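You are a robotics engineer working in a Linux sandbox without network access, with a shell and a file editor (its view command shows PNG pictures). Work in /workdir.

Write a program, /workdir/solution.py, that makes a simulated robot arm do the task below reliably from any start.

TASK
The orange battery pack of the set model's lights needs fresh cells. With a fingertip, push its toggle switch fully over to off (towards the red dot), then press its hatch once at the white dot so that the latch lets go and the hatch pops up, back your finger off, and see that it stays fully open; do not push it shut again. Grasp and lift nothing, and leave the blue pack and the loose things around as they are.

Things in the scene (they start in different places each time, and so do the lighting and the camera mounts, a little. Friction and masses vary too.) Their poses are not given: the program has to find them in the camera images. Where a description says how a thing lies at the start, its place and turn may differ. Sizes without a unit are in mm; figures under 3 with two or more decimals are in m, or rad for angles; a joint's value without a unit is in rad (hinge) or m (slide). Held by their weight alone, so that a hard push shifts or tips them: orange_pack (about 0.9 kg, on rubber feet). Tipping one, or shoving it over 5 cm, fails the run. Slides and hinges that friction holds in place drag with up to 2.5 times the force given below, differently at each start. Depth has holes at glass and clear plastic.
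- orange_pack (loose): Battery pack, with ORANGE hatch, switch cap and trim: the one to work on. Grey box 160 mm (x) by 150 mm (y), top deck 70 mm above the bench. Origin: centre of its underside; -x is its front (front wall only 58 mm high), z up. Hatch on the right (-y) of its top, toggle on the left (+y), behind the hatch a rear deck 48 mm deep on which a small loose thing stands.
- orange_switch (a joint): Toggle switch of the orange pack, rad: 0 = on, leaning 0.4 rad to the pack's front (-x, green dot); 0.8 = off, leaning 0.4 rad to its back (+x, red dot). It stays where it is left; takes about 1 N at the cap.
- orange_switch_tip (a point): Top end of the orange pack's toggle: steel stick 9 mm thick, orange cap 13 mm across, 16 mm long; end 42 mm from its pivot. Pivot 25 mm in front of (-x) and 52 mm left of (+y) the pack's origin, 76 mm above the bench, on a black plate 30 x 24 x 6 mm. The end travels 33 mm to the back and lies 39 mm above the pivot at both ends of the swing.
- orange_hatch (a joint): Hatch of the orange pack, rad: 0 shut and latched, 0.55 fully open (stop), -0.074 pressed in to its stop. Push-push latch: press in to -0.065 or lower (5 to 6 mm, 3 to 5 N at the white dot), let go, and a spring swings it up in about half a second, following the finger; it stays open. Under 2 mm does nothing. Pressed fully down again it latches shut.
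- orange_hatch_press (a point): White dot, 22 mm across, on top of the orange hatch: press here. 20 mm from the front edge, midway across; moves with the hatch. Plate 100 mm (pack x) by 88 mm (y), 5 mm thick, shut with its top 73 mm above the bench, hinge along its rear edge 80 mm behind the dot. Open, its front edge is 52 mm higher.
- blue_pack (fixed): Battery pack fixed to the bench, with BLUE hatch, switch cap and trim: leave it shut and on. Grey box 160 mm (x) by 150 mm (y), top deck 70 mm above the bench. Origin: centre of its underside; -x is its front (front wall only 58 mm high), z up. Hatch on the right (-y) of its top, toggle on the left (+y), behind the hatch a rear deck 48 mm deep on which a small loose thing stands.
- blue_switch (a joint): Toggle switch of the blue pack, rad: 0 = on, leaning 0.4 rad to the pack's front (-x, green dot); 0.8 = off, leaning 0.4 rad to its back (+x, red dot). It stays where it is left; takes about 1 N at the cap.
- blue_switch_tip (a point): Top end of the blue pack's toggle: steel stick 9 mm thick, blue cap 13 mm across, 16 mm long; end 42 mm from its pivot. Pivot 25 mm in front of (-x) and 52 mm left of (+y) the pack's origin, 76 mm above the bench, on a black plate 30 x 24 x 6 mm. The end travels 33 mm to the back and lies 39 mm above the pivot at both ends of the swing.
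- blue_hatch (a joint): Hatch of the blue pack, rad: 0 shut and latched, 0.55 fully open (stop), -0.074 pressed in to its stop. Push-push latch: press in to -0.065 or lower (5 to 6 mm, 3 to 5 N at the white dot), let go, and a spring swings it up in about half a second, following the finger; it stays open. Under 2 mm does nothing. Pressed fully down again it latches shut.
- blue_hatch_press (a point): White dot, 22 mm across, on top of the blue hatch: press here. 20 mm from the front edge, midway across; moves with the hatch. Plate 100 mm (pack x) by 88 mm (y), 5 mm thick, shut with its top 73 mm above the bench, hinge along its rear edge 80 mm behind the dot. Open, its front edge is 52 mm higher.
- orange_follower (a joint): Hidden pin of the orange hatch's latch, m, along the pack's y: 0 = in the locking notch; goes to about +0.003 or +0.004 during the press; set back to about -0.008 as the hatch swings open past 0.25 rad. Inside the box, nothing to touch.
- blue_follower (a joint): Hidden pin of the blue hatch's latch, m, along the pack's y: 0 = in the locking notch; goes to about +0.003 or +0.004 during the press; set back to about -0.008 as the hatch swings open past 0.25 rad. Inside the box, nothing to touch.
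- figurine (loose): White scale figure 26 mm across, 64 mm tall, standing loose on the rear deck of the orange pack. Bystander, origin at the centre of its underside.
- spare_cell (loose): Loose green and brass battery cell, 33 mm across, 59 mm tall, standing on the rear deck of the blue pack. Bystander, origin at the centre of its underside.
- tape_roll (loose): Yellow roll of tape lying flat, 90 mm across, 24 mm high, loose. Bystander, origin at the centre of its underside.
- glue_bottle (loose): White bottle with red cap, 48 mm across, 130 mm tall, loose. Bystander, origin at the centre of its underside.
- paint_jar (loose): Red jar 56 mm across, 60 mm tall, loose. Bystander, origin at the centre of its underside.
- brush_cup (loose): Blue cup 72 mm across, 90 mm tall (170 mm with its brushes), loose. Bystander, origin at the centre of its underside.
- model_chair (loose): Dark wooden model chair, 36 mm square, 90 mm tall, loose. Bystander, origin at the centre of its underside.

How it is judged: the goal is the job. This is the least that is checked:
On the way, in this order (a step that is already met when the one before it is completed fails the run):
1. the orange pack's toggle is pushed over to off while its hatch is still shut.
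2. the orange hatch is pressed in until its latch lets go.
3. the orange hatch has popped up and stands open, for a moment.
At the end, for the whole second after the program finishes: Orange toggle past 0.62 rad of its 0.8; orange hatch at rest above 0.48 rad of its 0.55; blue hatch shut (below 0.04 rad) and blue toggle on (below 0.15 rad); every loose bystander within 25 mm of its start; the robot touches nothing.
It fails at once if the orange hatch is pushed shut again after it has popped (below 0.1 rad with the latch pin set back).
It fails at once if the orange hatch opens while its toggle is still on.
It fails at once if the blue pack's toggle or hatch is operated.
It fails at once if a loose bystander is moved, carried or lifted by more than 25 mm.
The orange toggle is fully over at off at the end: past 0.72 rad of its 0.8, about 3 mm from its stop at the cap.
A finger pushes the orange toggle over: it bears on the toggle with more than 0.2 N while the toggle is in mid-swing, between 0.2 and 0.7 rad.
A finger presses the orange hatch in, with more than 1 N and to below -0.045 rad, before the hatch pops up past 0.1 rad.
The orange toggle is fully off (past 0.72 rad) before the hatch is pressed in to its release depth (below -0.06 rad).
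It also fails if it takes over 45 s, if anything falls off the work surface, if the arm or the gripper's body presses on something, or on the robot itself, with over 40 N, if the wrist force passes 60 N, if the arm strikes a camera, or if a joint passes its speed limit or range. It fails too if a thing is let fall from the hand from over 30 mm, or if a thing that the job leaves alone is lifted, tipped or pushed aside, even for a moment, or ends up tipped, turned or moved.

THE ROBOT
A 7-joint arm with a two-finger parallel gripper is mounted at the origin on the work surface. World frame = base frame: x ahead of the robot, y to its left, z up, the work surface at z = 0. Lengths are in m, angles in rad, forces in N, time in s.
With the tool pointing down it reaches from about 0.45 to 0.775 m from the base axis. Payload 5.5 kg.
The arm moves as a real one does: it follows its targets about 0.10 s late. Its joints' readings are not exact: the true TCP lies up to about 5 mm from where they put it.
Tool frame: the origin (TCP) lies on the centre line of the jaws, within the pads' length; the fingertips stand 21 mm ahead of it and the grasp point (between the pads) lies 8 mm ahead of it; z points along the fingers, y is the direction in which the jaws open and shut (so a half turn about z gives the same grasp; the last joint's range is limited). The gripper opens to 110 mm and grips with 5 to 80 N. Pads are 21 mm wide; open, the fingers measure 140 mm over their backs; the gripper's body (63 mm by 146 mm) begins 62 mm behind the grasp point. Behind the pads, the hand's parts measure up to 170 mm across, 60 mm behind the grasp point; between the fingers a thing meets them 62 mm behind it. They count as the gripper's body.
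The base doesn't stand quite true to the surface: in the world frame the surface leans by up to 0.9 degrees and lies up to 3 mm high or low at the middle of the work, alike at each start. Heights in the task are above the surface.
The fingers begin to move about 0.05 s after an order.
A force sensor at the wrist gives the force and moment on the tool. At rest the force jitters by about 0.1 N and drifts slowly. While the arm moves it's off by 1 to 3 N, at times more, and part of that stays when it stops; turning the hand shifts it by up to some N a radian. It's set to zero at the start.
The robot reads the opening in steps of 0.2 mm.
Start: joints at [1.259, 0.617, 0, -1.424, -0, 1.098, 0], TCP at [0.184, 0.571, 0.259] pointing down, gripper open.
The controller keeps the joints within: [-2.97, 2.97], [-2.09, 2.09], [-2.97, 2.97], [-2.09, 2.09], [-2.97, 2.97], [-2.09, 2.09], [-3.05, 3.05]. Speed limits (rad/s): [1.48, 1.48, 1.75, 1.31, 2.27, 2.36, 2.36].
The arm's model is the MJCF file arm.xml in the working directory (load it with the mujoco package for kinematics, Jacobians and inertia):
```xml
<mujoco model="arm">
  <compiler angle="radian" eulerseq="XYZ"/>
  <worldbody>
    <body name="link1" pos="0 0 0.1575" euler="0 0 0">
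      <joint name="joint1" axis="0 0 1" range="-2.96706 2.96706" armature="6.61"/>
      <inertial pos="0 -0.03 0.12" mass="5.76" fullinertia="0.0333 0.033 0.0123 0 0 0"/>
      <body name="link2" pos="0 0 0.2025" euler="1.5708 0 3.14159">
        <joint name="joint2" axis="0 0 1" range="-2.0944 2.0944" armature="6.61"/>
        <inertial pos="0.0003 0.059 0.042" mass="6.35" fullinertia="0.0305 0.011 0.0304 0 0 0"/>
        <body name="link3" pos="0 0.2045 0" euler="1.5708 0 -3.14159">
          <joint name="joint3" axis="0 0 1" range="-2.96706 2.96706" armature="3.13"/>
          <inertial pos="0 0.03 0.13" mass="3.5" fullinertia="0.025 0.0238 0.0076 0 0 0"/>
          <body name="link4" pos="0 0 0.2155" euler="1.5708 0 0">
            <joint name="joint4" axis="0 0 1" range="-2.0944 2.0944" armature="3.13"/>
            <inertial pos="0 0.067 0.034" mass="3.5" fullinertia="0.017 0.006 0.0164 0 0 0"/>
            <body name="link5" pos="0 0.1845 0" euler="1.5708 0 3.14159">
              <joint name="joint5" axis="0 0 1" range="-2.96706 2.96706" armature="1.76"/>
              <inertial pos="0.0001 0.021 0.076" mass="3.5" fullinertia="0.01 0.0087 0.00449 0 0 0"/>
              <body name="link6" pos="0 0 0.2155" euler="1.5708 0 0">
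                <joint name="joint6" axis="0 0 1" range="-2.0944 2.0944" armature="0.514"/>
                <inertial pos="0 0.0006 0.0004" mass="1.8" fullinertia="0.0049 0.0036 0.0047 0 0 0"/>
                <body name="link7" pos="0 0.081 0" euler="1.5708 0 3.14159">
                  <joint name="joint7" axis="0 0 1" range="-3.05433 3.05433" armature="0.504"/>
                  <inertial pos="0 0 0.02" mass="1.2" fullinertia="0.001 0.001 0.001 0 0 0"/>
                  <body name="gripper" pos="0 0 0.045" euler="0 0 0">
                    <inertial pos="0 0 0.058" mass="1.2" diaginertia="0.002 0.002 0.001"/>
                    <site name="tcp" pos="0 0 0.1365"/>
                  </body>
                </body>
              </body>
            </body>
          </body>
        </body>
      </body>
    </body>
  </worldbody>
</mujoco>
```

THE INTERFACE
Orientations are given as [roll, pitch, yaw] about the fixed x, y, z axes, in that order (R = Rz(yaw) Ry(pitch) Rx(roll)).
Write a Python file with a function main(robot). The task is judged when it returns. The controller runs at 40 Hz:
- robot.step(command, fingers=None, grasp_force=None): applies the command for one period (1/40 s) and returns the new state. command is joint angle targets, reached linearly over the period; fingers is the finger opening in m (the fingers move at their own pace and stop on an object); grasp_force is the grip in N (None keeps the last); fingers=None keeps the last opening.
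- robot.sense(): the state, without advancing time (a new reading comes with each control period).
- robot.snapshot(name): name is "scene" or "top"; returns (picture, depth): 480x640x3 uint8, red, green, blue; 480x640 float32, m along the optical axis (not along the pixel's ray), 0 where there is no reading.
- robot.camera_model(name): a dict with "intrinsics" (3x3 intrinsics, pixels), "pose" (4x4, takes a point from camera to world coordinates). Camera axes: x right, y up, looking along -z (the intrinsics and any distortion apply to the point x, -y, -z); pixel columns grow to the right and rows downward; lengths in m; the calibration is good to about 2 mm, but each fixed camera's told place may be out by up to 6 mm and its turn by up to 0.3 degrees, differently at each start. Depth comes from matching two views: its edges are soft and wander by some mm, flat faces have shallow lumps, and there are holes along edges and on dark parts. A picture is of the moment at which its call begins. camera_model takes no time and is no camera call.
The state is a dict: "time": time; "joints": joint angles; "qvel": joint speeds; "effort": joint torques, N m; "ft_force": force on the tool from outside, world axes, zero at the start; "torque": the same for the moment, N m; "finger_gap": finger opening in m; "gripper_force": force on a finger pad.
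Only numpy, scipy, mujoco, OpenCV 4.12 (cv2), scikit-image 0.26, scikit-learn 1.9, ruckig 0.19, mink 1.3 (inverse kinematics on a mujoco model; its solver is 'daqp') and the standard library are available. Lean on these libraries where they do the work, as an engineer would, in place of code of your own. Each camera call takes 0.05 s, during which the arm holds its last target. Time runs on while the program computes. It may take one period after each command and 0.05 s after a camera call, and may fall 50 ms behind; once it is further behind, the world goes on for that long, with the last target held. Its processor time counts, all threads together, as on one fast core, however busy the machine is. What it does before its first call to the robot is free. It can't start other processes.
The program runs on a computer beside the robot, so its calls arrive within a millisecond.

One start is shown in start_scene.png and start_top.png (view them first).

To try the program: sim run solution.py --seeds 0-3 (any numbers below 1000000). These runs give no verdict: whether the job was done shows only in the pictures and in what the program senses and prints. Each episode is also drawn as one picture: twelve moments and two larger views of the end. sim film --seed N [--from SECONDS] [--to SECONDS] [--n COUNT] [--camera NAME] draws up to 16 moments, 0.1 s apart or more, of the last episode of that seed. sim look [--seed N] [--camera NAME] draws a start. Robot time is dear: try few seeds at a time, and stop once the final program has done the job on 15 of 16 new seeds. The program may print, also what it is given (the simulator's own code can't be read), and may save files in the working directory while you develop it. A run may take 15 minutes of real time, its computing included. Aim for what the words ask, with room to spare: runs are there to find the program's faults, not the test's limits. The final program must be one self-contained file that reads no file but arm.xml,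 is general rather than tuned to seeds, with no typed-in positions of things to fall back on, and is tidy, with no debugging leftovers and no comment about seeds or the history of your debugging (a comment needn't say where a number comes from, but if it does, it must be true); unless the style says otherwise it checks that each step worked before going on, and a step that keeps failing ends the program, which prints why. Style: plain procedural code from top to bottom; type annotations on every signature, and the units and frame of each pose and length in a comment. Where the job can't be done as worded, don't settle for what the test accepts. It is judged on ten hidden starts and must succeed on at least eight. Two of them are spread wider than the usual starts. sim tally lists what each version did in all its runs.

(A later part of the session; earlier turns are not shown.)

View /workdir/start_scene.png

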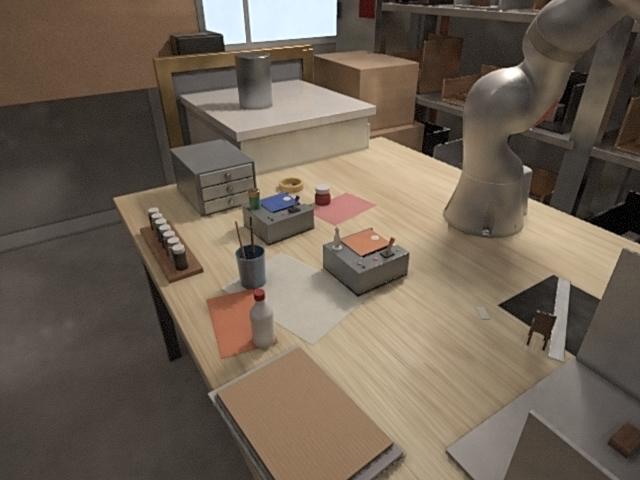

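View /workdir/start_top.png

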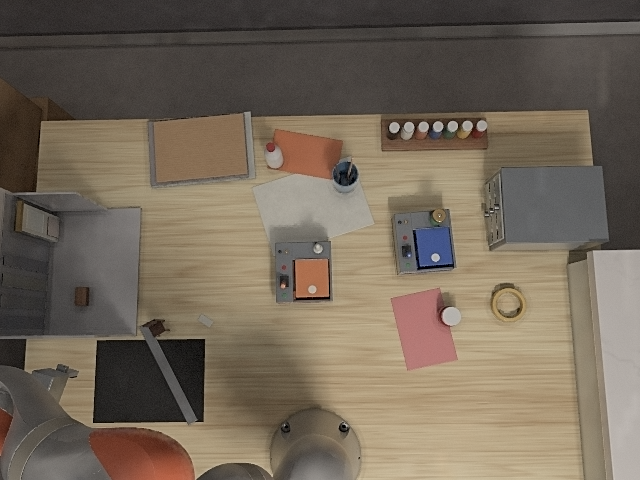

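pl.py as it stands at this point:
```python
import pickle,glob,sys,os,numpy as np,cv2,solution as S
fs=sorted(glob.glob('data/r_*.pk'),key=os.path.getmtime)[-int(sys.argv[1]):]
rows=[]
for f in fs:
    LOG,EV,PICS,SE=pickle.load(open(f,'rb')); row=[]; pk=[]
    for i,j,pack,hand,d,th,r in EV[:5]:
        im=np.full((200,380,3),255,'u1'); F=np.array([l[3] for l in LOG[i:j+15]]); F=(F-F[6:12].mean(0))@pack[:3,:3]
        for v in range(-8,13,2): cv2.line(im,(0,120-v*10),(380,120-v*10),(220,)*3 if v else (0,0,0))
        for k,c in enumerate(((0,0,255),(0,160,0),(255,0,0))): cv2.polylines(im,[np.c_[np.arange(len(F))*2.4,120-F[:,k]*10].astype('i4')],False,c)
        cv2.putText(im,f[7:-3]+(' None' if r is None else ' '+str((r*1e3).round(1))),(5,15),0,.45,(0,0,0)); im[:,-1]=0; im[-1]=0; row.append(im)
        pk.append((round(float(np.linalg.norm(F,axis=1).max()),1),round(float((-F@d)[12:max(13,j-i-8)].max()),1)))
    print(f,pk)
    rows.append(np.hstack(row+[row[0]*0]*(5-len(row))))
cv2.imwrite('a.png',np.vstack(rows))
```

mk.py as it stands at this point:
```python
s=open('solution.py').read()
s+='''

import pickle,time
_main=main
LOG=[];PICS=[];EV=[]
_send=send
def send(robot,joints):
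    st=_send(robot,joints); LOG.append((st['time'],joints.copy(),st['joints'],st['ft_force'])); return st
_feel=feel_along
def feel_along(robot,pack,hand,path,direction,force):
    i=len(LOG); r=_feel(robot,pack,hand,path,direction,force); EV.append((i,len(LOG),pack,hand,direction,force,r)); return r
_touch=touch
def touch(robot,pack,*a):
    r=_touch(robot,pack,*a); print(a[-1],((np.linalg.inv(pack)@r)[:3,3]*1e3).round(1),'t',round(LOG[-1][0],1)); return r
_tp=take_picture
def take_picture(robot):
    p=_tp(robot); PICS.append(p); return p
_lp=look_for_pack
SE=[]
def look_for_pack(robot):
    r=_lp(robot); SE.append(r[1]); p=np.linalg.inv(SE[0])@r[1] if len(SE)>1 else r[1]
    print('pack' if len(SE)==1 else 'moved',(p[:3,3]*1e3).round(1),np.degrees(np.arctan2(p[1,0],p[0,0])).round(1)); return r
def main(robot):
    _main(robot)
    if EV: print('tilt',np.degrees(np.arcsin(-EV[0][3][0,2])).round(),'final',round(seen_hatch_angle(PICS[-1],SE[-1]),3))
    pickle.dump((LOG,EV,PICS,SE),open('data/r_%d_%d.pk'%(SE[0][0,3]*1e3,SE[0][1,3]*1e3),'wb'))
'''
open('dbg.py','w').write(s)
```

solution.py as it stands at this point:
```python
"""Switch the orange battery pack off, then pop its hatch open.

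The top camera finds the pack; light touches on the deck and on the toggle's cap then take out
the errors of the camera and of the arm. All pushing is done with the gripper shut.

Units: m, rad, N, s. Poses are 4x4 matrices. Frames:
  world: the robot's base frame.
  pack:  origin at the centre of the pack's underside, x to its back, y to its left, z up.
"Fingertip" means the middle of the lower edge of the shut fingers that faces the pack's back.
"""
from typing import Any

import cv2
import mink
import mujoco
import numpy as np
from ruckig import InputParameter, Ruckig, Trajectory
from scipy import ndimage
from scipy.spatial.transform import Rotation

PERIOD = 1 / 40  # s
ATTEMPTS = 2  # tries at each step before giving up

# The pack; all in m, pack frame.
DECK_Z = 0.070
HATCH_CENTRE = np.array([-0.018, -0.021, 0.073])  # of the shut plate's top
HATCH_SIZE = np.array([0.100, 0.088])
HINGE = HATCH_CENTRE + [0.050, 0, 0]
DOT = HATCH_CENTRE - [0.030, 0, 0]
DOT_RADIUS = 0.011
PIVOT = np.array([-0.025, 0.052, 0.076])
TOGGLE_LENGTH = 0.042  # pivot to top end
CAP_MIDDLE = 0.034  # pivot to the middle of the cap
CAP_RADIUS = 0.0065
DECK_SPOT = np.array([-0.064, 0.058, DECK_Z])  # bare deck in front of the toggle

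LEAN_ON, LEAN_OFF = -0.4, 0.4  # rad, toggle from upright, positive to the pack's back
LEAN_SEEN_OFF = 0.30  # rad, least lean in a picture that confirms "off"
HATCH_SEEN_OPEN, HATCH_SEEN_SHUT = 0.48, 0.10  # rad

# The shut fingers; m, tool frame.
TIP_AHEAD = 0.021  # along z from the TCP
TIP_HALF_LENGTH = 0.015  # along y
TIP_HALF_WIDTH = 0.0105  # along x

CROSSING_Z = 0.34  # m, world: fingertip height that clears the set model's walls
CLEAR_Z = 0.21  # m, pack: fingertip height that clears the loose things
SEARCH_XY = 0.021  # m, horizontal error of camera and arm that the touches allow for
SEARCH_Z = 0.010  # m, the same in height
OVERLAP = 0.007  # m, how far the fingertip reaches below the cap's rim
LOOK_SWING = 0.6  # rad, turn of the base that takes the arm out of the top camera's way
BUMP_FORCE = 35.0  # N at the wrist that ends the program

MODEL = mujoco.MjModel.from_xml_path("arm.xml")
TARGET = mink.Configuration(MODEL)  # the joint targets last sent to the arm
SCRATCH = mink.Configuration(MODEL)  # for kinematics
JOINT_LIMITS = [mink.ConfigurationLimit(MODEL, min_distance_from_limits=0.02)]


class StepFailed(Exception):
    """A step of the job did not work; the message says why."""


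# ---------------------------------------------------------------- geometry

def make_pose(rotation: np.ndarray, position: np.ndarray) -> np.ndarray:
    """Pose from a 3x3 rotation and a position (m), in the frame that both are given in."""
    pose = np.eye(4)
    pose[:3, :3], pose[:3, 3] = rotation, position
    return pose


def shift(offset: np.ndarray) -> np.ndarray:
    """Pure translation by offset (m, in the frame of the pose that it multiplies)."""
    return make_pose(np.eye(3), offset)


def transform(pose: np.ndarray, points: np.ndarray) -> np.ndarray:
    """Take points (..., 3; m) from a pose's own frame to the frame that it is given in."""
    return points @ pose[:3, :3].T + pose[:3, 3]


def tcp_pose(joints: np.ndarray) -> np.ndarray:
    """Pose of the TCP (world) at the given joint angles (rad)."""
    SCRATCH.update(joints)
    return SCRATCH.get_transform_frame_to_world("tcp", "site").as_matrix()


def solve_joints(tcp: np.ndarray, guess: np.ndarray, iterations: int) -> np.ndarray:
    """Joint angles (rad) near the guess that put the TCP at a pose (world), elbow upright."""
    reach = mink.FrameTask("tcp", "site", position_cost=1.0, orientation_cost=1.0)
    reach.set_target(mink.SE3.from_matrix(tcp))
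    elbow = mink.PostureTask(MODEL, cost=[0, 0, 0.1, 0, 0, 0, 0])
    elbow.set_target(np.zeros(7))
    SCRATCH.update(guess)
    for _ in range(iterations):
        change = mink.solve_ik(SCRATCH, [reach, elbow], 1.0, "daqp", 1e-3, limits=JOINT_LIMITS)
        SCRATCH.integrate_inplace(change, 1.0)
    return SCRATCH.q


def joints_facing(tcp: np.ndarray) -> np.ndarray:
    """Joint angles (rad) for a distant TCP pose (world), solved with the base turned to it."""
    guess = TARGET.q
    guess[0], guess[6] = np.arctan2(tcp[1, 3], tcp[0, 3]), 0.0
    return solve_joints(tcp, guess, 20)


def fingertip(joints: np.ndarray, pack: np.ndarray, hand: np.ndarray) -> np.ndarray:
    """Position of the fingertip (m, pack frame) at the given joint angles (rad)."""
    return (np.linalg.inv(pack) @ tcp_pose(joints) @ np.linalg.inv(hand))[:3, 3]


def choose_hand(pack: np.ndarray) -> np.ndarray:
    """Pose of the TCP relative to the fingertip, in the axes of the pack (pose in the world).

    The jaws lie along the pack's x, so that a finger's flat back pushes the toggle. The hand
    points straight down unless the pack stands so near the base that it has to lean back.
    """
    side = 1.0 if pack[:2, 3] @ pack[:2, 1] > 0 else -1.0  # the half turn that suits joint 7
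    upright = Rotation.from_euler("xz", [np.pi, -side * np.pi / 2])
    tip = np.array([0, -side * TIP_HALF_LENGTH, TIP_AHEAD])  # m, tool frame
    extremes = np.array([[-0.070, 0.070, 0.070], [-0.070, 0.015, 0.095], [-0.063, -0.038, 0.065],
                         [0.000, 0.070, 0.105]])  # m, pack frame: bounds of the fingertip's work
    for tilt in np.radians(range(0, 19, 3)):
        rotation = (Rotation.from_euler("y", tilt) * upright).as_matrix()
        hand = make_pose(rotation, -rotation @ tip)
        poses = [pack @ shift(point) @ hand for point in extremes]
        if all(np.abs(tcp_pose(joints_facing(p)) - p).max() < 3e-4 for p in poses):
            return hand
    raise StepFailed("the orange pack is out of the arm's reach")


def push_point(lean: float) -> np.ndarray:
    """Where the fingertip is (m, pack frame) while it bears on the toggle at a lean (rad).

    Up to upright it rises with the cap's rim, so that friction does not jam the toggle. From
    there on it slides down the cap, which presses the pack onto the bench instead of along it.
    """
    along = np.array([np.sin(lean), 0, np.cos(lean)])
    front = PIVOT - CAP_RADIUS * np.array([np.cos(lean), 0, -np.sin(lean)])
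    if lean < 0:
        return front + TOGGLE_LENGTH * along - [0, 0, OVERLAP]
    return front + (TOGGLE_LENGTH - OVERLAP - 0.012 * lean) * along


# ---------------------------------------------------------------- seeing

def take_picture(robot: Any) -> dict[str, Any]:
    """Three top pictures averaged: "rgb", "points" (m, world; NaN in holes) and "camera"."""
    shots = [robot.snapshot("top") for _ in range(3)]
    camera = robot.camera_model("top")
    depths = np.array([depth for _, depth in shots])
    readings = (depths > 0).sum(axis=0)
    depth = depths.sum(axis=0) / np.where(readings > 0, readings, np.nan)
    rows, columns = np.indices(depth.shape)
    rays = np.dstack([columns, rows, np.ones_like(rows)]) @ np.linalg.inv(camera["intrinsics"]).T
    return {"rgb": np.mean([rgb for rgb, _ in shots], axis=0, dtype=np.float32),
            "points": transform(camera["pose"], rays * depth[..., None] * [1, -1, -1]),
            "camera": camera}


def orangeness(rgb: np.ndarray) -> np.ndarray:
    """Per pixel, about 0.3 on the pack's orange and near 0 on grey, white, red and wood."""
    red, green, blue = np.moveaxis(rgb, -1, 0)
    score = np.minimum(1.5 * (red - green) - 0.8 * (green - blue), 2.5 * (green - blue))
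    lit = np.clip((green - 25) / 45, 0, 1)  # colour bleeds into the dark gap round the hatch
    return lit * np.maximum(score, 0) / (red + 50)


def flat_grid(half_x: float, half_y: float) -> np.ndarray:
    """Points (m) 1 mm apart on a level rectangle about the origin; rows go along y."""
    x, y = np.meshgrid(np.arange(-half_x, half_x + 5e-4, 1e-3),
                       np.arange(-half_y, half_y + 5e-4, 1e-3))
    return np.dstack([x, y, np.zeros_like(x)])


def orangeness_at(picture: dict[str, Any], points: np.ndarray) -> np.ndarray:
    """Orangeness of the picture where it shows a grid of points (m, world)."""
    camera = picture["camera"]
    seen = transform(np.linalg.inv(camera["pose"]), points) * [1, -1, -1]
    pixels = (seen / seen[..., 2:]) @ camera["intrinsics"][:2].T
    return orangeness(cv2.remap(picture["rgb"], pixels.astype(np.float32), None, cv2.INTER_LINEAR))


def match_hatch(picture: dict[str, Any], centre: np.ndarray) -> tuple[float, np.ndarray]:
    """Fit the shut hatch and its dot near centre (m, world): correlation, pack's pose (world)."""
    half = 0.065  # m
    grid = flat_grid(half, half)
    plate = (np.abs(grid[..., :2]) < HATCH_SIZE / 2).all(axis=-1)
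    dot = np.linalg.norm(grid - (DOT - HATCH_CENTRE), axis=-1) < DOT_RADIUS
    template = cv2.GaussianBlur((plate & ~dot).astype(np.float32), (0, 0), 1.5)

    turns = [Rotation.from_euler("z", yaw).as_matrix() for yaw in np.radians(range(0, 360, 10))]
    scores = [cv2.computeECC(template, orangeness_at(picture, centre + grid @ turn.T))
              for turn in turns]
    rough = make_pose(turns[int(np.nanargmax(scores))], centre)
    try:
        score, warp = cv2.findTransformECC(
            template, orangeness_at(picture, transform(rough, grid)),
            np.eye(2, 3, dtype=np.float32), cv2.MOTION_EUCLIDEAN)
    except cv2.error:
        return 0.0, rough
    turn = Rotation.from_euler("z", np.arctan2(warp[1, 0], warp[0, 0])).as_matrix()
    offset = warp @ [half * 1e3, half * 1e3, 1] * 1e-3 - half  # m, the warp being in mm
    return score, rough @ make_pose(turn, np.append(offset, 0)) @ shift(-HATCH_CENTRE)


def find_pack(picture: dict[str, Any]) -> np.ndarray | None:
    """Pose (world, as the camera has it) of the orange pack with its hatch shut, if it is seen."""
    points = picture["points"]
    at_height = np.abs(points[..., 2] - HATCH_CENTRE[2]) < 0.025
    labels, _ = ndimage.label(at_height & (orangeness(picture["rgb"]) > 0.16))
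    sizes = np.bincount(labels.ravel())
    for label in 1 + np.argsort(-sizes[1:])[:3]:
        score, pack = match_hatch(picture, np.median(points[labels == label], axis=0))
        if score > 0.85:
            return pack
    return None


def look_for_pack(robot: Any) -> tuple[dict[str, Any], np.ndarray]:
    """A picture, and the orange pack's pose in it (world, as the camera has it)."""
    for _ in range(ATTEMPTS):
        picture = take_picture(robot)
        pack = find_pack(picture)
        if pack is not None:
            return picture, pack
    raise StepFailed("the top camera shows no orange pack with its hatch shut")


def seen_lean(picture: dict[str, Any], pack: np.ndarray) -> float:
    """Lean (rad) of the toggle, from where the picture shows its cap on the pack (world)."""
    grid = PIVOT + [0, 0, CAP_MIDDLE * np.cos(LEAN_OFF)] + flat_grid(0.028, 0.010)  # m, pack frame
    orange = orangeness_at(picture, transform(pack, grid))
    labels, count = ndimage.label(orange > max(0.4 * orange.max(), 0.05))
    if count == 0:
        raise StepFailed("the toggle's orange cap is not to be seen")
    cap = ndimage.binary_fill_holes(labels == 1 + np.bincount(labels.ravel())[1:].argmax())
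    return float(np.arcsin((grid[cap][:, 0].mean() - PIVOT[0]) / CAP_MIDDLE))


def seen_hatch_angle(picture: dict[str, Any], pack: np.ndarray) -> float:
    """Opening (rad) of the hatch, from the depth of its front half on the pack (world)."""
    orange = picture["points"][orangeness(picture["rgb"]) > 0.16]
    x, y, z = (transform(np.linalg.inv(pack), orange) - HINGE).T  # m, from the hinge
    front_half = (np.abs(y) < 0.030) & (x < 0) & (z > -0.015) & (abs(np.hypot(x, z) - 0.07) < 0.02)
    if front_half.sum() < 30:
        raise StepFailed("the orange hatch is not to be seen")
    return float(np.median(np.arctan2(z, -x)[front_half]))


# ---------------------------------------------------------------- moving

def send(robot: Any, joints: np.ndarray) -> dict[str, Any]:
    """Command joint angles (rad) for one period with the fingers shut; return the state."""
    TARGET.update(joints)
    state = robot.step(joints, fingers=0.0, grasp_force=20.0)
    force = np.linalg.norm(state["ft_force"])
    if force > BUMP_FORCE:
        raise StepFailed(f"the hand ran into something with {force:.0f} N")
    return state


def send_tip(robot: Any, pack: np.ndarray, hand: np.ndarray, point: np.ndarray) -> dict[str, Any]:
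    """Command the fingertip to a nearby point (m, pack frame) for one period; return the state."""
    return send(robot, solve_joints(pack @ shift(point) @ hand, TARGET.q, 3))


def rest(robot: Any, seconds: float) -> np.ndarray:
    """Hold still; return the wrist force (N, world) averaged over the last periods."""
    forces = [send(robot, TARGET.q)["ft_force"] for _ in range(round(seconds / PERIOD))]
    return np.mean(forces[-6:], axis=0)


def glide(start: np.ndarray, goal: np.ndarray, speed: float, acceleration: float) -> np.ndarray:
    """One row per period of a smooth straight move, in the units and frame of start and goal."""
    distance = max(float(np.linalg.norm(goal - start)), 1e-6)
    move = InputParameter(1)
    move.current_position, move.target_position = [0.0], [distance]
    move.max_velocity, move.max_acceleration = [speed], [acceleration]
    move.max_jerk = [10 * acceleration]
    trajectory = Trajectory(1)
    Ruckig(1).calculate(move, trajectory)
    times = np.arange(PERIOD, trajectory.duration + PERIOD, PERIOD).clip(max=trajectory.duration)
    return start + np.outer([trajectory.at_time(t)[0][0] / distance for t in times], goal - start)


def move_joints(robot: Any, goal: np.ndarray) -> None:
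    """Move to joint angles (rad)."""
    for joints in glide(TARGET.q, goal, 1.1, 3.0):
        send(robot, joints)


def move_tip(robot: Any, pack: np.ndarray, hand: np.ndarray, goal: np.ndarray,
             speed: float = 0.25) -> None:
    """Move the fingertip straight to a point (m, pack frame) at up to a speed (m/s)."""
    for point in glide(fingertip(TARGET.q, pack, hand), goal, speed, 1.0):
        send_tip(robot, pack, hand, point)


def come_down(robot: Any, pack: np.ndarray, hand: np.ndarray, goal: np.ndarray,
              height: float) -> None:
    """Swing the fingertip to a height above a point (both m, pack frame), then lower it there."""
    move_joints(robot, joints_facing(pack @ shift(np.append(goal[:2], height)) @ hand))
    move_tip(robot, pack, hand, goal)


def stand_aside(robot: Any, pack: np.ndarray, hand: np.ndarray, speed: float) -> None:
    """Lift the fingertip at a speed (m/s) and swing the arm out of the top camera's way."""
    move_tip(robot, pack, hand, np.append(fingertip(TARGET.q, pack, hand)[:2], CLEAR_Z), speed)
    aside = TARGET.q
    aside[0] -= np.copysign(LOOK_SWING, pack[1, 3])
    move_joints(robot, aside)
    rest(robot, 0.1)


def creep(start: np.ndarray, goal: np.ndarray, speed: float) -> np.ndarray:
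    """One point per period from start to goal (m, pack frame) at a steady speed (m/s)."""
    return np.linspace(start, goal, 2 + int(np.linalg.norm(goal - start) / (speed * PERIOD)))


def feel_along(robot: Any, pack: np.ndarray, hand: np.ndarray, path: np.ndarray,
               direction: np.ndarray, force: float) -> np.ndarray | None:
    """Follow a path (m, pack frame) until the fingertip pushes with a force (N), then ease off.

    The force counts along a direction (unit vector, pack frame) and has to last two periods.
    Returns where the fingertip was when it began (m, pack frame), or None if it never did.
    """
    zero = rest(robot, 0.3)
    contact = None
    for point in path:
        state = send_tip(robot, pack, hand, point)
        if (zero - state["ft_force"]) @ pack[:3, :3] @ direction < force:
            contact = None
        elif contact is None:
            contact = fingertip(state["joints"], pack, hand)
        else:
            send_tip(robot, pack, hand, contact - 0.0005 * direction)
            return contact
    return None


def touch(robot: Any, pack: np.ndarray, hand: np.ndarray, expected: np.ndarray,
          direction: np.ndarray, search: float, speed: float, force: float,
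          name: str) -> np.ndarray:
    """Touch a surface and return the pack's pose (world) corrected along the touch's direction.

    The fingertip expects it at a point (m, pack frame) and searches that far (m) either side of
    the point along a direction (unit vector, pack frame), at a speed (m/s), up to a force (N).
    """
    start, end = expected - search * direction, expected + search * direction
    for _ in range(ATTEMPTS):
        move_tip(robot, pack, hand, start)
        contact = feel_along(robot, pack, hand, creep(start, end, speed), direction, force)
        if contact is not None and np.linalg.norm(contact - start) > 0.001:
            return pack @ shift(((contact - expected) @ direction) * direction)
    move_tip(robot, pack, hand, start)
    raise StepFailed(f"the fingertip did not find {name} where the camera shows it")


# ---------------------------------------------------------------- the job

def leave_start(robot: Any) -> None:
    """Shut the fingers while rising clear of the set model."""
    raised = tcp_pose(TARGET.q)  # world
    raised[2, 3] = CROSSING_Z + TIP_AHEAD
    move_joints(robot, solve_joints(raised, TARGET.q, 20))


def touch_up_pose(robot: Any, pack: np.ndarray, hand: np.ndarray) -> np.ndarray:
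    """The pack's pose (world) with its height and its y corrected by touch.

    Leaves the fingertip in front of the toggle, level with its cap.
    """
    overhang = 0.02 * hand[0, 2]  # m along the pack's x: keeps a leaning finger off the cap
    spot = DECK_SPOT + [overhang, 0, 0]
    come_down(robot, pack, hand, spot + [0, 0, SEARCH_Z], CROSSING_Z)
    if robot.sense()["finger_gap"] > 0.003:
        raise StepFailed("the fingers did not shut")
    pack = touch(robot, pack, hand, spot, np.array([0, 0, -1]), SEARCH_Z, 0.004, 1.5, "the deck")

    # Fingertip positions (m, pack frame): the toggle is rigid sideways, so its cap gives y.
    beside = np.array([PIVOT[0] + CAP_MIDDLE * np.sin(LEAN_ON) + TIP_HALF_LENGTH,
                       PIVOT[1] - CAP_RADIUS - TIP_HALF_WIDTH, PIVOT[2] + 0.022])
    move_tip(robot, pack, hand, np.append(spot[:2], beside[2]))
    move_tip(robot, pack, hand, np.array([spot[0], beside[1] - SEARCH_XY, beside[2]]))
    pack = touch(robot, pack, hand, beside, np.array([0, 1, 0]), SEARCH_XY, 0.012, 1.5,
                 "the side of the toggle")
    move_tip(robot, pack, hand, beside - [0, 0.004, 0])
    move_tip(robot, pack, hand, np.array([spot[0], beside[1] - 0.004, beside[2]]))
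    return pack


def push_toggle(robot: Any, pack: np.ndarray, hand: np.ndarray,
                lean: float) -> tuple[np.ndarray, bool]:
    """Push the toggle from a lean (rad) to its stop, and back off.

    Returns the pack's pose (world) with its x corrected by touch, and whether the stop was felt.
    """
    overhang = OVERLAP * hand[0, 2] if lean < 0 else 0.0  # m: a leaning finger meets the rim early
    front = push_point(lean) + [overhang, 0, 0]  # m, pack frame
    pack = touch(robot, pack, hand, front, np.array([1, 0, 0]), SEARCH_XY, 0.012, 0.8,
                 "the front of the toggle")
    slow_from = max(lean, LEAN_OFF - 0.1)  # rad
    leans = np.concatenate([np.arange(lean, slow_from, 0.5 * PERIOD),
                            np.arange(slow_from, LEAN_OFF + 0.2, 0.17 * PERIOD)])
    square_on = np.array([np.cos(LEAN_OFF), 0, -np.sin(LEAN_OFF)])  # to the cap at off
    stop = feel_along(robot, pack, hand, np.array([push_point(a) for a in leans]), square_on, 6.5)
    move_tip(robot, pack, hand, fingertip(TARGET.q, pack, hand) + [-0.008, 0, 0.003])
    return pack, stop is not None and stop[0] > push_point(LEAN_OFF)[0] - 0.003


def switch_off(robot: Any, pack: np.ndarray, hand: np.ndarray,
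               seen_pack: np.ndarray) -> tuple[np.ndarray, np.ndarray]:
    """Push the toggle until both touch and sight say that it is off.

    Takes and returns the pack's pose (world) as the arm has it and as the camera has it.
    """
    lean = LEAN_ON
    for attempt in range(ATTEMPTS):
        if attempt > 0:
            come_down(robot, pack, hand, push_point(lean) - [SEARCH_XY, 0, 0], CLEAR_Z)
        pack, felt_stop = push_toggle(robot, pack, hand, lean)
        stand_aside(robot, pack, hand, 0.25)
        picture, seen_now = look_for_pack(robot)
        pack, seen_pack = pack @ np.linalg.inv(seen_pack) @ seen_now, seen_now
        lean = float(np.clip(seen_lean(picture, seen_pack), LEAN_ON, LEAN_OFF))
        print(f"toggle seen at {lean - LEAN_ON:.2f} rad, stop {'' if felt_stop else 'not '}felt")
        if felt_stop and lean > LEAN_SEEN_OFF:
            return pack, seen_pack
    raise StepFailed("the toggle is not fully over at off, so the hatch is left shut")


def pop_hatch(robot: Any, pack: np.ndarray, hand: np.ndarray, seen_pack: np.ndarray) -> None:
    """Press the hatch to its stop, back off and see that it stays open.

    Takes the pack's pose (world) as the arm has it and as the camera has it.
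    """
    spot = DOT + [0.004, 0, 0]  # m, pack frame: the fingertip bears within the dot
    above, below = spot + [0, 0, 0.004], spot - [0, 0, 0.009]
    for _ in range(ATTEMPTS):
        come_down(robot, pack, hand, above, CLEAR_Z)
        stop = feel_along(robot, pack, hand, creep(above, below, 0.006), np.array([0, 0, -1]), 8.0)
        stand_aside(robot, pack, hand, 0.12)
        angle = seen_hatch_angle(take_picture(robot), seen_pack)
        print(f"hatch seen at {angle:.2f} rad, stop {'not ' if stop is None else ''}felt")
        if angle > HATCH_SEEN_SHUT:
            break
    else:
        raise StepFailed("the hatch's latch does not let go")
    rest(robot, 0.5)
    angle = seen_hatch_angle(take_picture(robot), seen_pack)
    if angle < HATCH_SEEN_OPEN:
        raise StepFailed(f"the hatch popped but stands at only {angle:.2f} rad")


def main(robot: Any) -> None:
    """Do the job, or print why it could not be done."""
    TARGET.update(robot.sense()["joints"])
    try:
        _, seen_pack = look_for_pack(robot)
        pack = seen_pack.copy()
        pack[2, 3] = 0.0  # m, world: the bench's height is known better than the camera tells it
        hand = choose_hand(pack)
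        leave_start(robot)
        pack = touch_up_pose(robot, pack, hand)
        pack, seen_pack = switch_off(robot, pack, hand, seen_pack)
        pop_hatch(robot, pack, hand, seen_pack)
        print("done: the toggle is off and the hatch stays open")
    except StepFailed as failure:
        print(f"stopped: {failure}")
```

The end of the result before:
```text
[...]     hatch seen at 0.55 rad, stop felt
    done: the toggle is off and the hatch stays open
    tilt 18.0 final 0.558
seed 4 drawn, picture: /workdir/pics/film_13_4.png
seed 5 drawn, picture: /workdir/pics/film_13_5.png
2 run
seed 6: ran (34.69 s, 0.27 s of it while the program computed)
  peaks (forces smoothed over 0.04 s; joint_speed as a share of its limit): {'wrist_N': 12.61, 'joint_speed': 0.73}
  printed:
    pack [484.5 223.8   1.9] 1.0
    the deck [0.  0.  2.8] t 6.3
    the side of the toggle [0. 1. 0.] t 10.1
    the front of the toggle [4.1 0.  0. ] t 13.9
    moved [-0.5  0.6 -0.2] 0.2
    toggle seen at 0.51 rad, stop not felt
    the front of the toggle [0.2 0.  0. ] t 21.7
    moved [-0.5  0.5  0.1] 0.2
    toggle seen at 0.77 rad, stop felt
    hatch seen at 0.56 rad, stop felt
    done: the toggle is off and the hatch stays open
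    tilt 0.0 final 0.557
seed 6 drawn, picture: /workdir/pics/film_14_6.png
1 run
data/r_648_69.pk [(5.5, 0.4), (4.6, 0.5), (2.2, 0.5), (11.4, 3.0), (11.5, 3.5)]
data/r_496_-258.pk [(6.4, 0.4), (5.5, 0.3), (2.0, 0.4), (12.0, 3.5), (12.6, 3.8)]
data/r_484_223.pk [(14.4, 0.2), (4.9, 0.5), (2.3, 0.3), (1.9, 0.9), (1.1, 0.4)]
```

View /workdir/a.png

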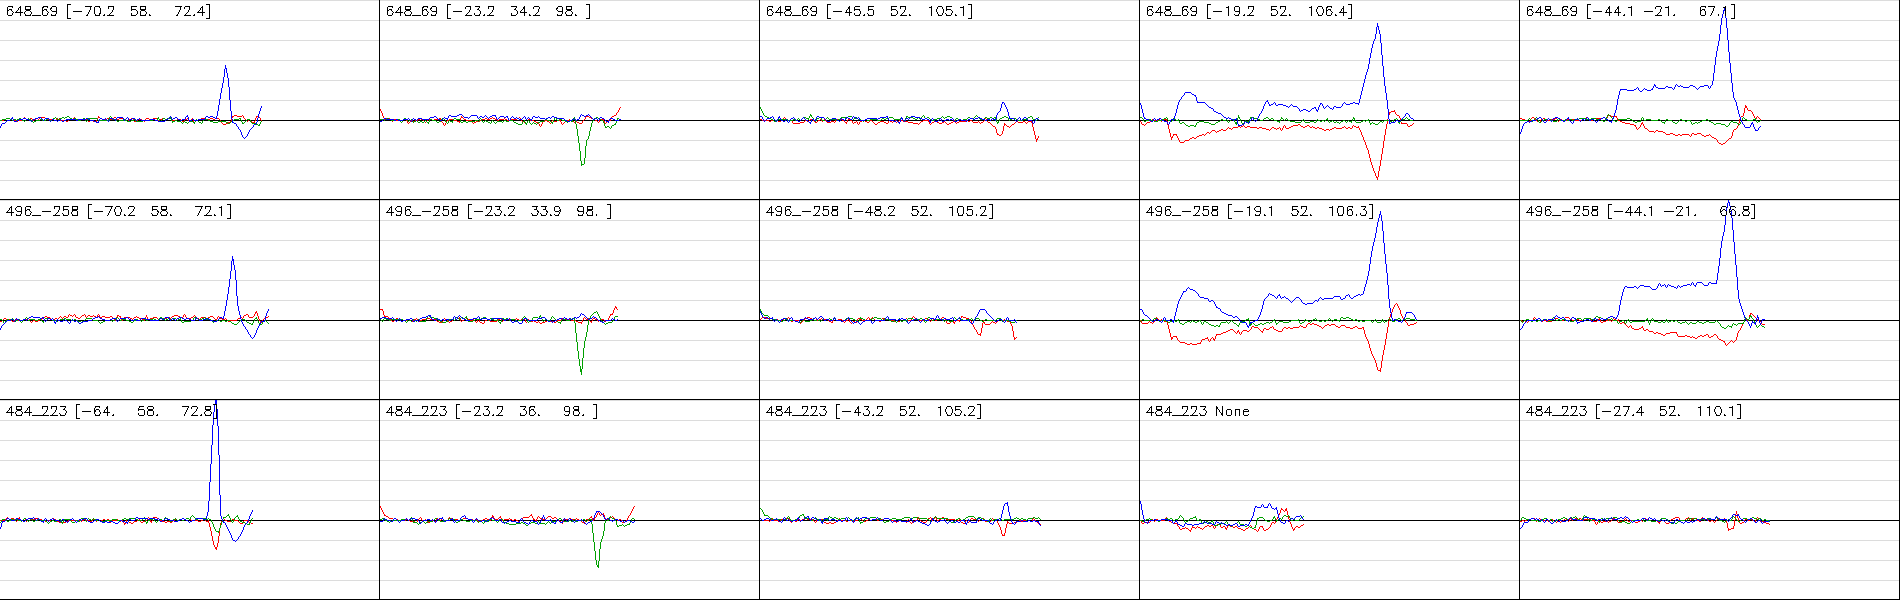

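```bash
cd /workdir; python - <<'E'
s=open('solution.py').read()
def rep(a,b):
    global s
    assert s.count(a)==1,a
    s=s.replace(a,b)
def between(a,b,new):
    global s
    i=s.index(a); j=s.index(b,i); s=s[:i]+new+s[j:]
between("def push_point","# ---------------------------------------------------------------- seeing",'''def push_point(lean: float, hand: np.ndarray) -> np.ndarray:
    """Where the fingertip is (m, pack frame) while it bears on the toggle at a lean (rad).

    Until the toggle lies flat on the finger, the finger moves with the cap's rim, so that friction
    does not jam it. Then it slides down the cap, which holds the pack down on the bench.
    """
    along = np.array([np.sin(lean), 0, np.cos(lean)])
    front = PIVOT - CAP_RADIUS * np.array([np.cos(lean), 0, -np.sin(lean)])
    past_flat = lean + np.arcsin(hand[0, 2])  # rad
    if past_flat < 0:
        return front + TOGGLE_LENGTH * along + OVERLAP * hand[:3, 2]
    return front + (TOGGLE_LENGTH - OVERLAP - 0.012 * past_flat) * along


''')
between("def feel_along","# ---------------------------------------------------------------- the job",'''def feel_along(robot: Any, pack: np.ndarray, hand: np.ndarray, path: np.ndarray,
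               push: np.ndarray) -> np.ndarray | None:
    """Follow a path (m, pack frame) until the fingertip exerts a push (N, pack frame); ease off.

    Only the force along the push counts, and it has to last two periods.
    Returns where the fingertip was when it began (m, pack frame), or None if it never did.
    """
    force = np.linalg.norm(push)
    direction = push / force
    zero = rest(robot, 0.3)
    contact = None
    for point in path:
        state = send_tip(robot, pack, hand, point)
        if (zero - state["ft_force"]) @ pack[:3, :3] @ direction < force:
            contact = None
        elif contact is None:
            contact = fingertip(state["joints"], pack, hand)
        else:
            send_tip(robot, pack, hand, contact - 0.0005 * direction)
            return contact
    return None


def touch(robot: Any, pack: np.ndarray, hand: np.ndarray, name: str, expected: np.ndarray,
          search: np.ndarray, speed: float, push: np.ndarray) -> np.ndarray:
    """Touch a surface and return the pack's pose (world) corrected along the search.

    The fingertip goes from expected - search to expected + search (m, pack frame) at a speed
    (m/s) until it exerts a push (N, pack frame).
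    """
    start, end = expected - search, expected + search
    direction = search / np.linalg.norm(search)
    for _ in range(ATTEMPTS):
        move_tip(robot, pack, hand, start)
        contact = feel_along(robot, pack, hand, creep(start, end, speed), push)
        if contact is not None and np.linalg.norm(contact - start) > 0.001:
            return pack @ shift(((contact - expected) @ direction) * direction)
    move_tip(robot, pack, hand, start)
    raise StepFailed(f"the fingertip did not find {name} where the camera shows it")


''')
rep('''    pack = touch(robot, pack, hand, spot, np.array([0, 0, -1]), SEARCH_Z, 0.004, 1.5, "the deck")
''','''    pack = touch(robot, pack, hand, "the deck", spot,
                 search=np.array([0, 0, -SEARCH_Z]), speed=0.004, push=np.array([0, 0, -1.5]))
''')
between("    pack = touch(robot, pack, hand, beside","    move_tip(robot, pack, hand, beside -",'''    pack = touch(robot, pack, hand, "the side of the toggle", beside,
                 search=np.array([0, SEARCH_XY, 0]), speed=0.012, push=np.array([0, 1.5, 0]))
''')
rep("    # Fingertip positions (m, pack frame): the toggle is rigid sideways, so its cap gives y.","    # The toggle is rigid sideways, so its cap gives y; \"beside\" is in m, pack frame.")
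rep("""    spot = DECK_SPOT + [overhang, 0, 0]
""","""    spot = DECK_SPOT + [overhang, 0, 0]  # m, pack frame
""")
between("    overhang = OVERLAP","def switch_off",'''    pack = touch(robot, pack, hand, "the front of the toggle", push_point(lean, hand),
                 search=np.array([SEARCH_XY, 0, 0]), speed=0.012, push=np.array([0.7, 0, -0.4]))
    slow_from = max(lean, LEAN_OFF - 0.1)  # rad
    leans = np.concatenate([np.arange(lean, slow_from, 0.5 * PERIOD),
                            np.arange(slow_from, LEAN_OFF + 0.2, 0.17 * PERIOD)])
    arc = np.array([push_point(angle, hand) for angle in leans])  # m, pack frame
    square_on = np.array([np.cos(LEAN_OFF), 0, -np.sin(LEAN_OFF)])  # to the cap at off
    stop = feel_along(robot, pack, hand, arc, push=6.5 * square_on)
    move_tip(robot, pack, hand, fingertip(TARGET.q, pack, hand) + [-0.008, 0, 0.003])
    return pack, stop is not None


''')
rep("push_point(lean) - [SEARCH_XY","push_point(lean, hand) - [SEARCH_XY")
rep("np.array([0, 0, -1]), 8.0)","np.array([0, 0, -8.0]))")
rep('''that faces the pack's back.
''','''that faces the pack's back.
Throughout, "pack" is the pack's pose in the world and "hand" is the TCP's pose relative to the
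fingertip, in the pack's axes.
''')
open('solution.py','w').write(s)
m=open('mk.py').read()
m=m.replace("path,direction,force):","path,push):").replace("path,direction,force); EV","path,push); force=np.linalg.norm(push); direction=push/force; EV").replace("pack,*a):","pack,*a,**k):").replace("pack,*a); print(a[-1]","pack,*a,**k); print(a[1]")
open('mk.py','w').write(m)
E
python mk.py; awk 'length>100' solution.py; sed 's/range(0, 19, 3)/[15]/' dbg.py > t1.py; sim run t1.py --seeds 7; sim run dbg.py --seeds 100-103; python pl.py 5
```

View /workdir/a.png

```text
seed 7: ran (27.77 s, 0.23 s of it while the program computed)
  peaks (forces smoothed over 0.04 s; joint_speed as a share of its limit): {'wrist_N': 10.96, 'joint_speed': 0.73}
  printed:
    pack [557.7 -79.7  -3.3] -23.0
    the deck [0.  0.  2.1] t 7.0
    the side of the toggle [ 0.  -0.5  0. ] t 10.7
    the front of the toggle [-0.2  0.   0. ] t 14.1
    moved [ 0.1  0.4 -1.1] 0.0
    toggle seen at 0.80 rad, stop felt
    hatch seen at 0.57 rad, stop felt
    done: the toggle is off and the hatch stays open
    tilt 15.0 final 0.569
seed 7 drawn, picture: /workdir/pics/film_15_7.png
1 run
seed 100: ran (27.97 s, 0.17 s of it while the program computed)
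  peaks (forces smoothed over 0.04 s; joint_speed as a share of its limit): {'wrist_N': 11.33, 'joint_speed': 0.73}
  printed:
    pack [603.2  98.5  -3.8] -24.0
    the deck [0.  0.  2.6] t 6.4
    the side of the toggle [-0.   6.6  0. ] t 10.7
    the front of the toggle [0.6 0.  0. ] t 14.1
    moved [-0.6  0.6 -0.3] 0.3
    toggle seen at 0.80 rad, stop felt
    hatch seen at 0.57 rad, stop felt
    done: the toggle is off and the hatch stays open
    tilt 0.0 final 0.564
seed 101: ran (28.11 s, 0.18 s of it while the program computed)
  peaks (forces smoothed over 0.04 s; joint_speed as a share of its limit): {'wrist_N': 10.87, 'joint_speed': 0.73}
  printed:
    pack [ 571.9 -208.3    0.8] 0.4
    the deck [0.  0.  2.2] t 7.2
    the side of the toggle [ 0.  -0.8  0. ] t 10.8
    the front of the toggle [-2.1  0.   0. ] t 14.1
    moved [-0.2  0.2  0.1] 0.1
    toggle seen at 0.77 rad, stop felt
    hatch seen at 0.56 rad, stop felt
    done: the toggle is off and the hatch stays open
    tilt -0.0 final 0.557
seed 102: ran (26.35 s, 0.28 s of it while the program computed)
  peaks (forces smoothed over 0.04 s; joint_speed as a share of its limit): {'wrist_N': 12.64, 'joint_speed': 0.73}
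  printed:
    pack [5.291e+02 2.946e+02 3.000e-01] -6.3
    the deck [ 0.  -0.   3.2] t 6.0
    the side of the toggle [ 0. -8.  0.] t 9.0
    the front of the toggle [-3.  0.  0.] t 12.2
    moved [0.1 0.  0.7] -0.0
    toggle seen at 0.80 rad, stop felt
    hatch seen at 0.56 rad, stop felt
    done: the toggle is off and the hatch stays open
    tilt 0.0 final 0.557
seed 103: ran (26.74 s, 0.24 s of it while the program computed)
  peaks (forces smoothed over 0.04 s; joint_speed as a share of its limit): {'wrist_N': 12.49, 'joint_speed': 0.73}
  printed:
    pack [ 496.8 -297.8   -2.2] 25.5
    the deck [0.  0.  2.4] t 7.1
    the side of the toggle [  0.  -11.1   0. ] t 9.9
    the front of the toggle [-8.1 -0.   0. ] t 12.6
    moved [-0.   0.3  0.2] -0.4
    toggle seen at 0.80 rad, stop felt
    hatch seen at 0.57 rad, stop felt
    done: the toggle is off and the hatch stays open
    tilt -0.0 final 0.56
seed 100 drawn, picture: /workdir/pics/film_19_100.png
seed 101 drawn, picture: /workdir/pics/film_19_101.png
seed 102 drawn, picture: /workdir/pics/film_19_102.png
seed 103 drawn, picture: /workdir/pics/film_19_103.png
4 run
data/r_557_-79.pk [(5.8, 0.5), (4.6, 0.4), (2.0, 0.6), (12.2, 1.5), (12.1, 3.7)]
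data/r_529_294.pk [(11.2, 0.5), (6.2, 0.3), (2.6, 0.4), (10.1, 2.8), (14.4, 3.7)]
data/r_496_-297.pk [(12.1, 0.5), (4.6, 0.5), (3.0, 0.3), (9.7, 2.1), (14.0, 3.6)]
data/r_603_98.pk [(10.7, 0.3), (5.2, 0.4), (3.1, 0.5), (9.5, 2.8), (13.1, 4.1)]
data/r_571_-208.pk [(11.9, 0.5), (4.2, 0.6), (2.3, 0.5), (10.1, 2.3), (12.4, 3.7)]
```

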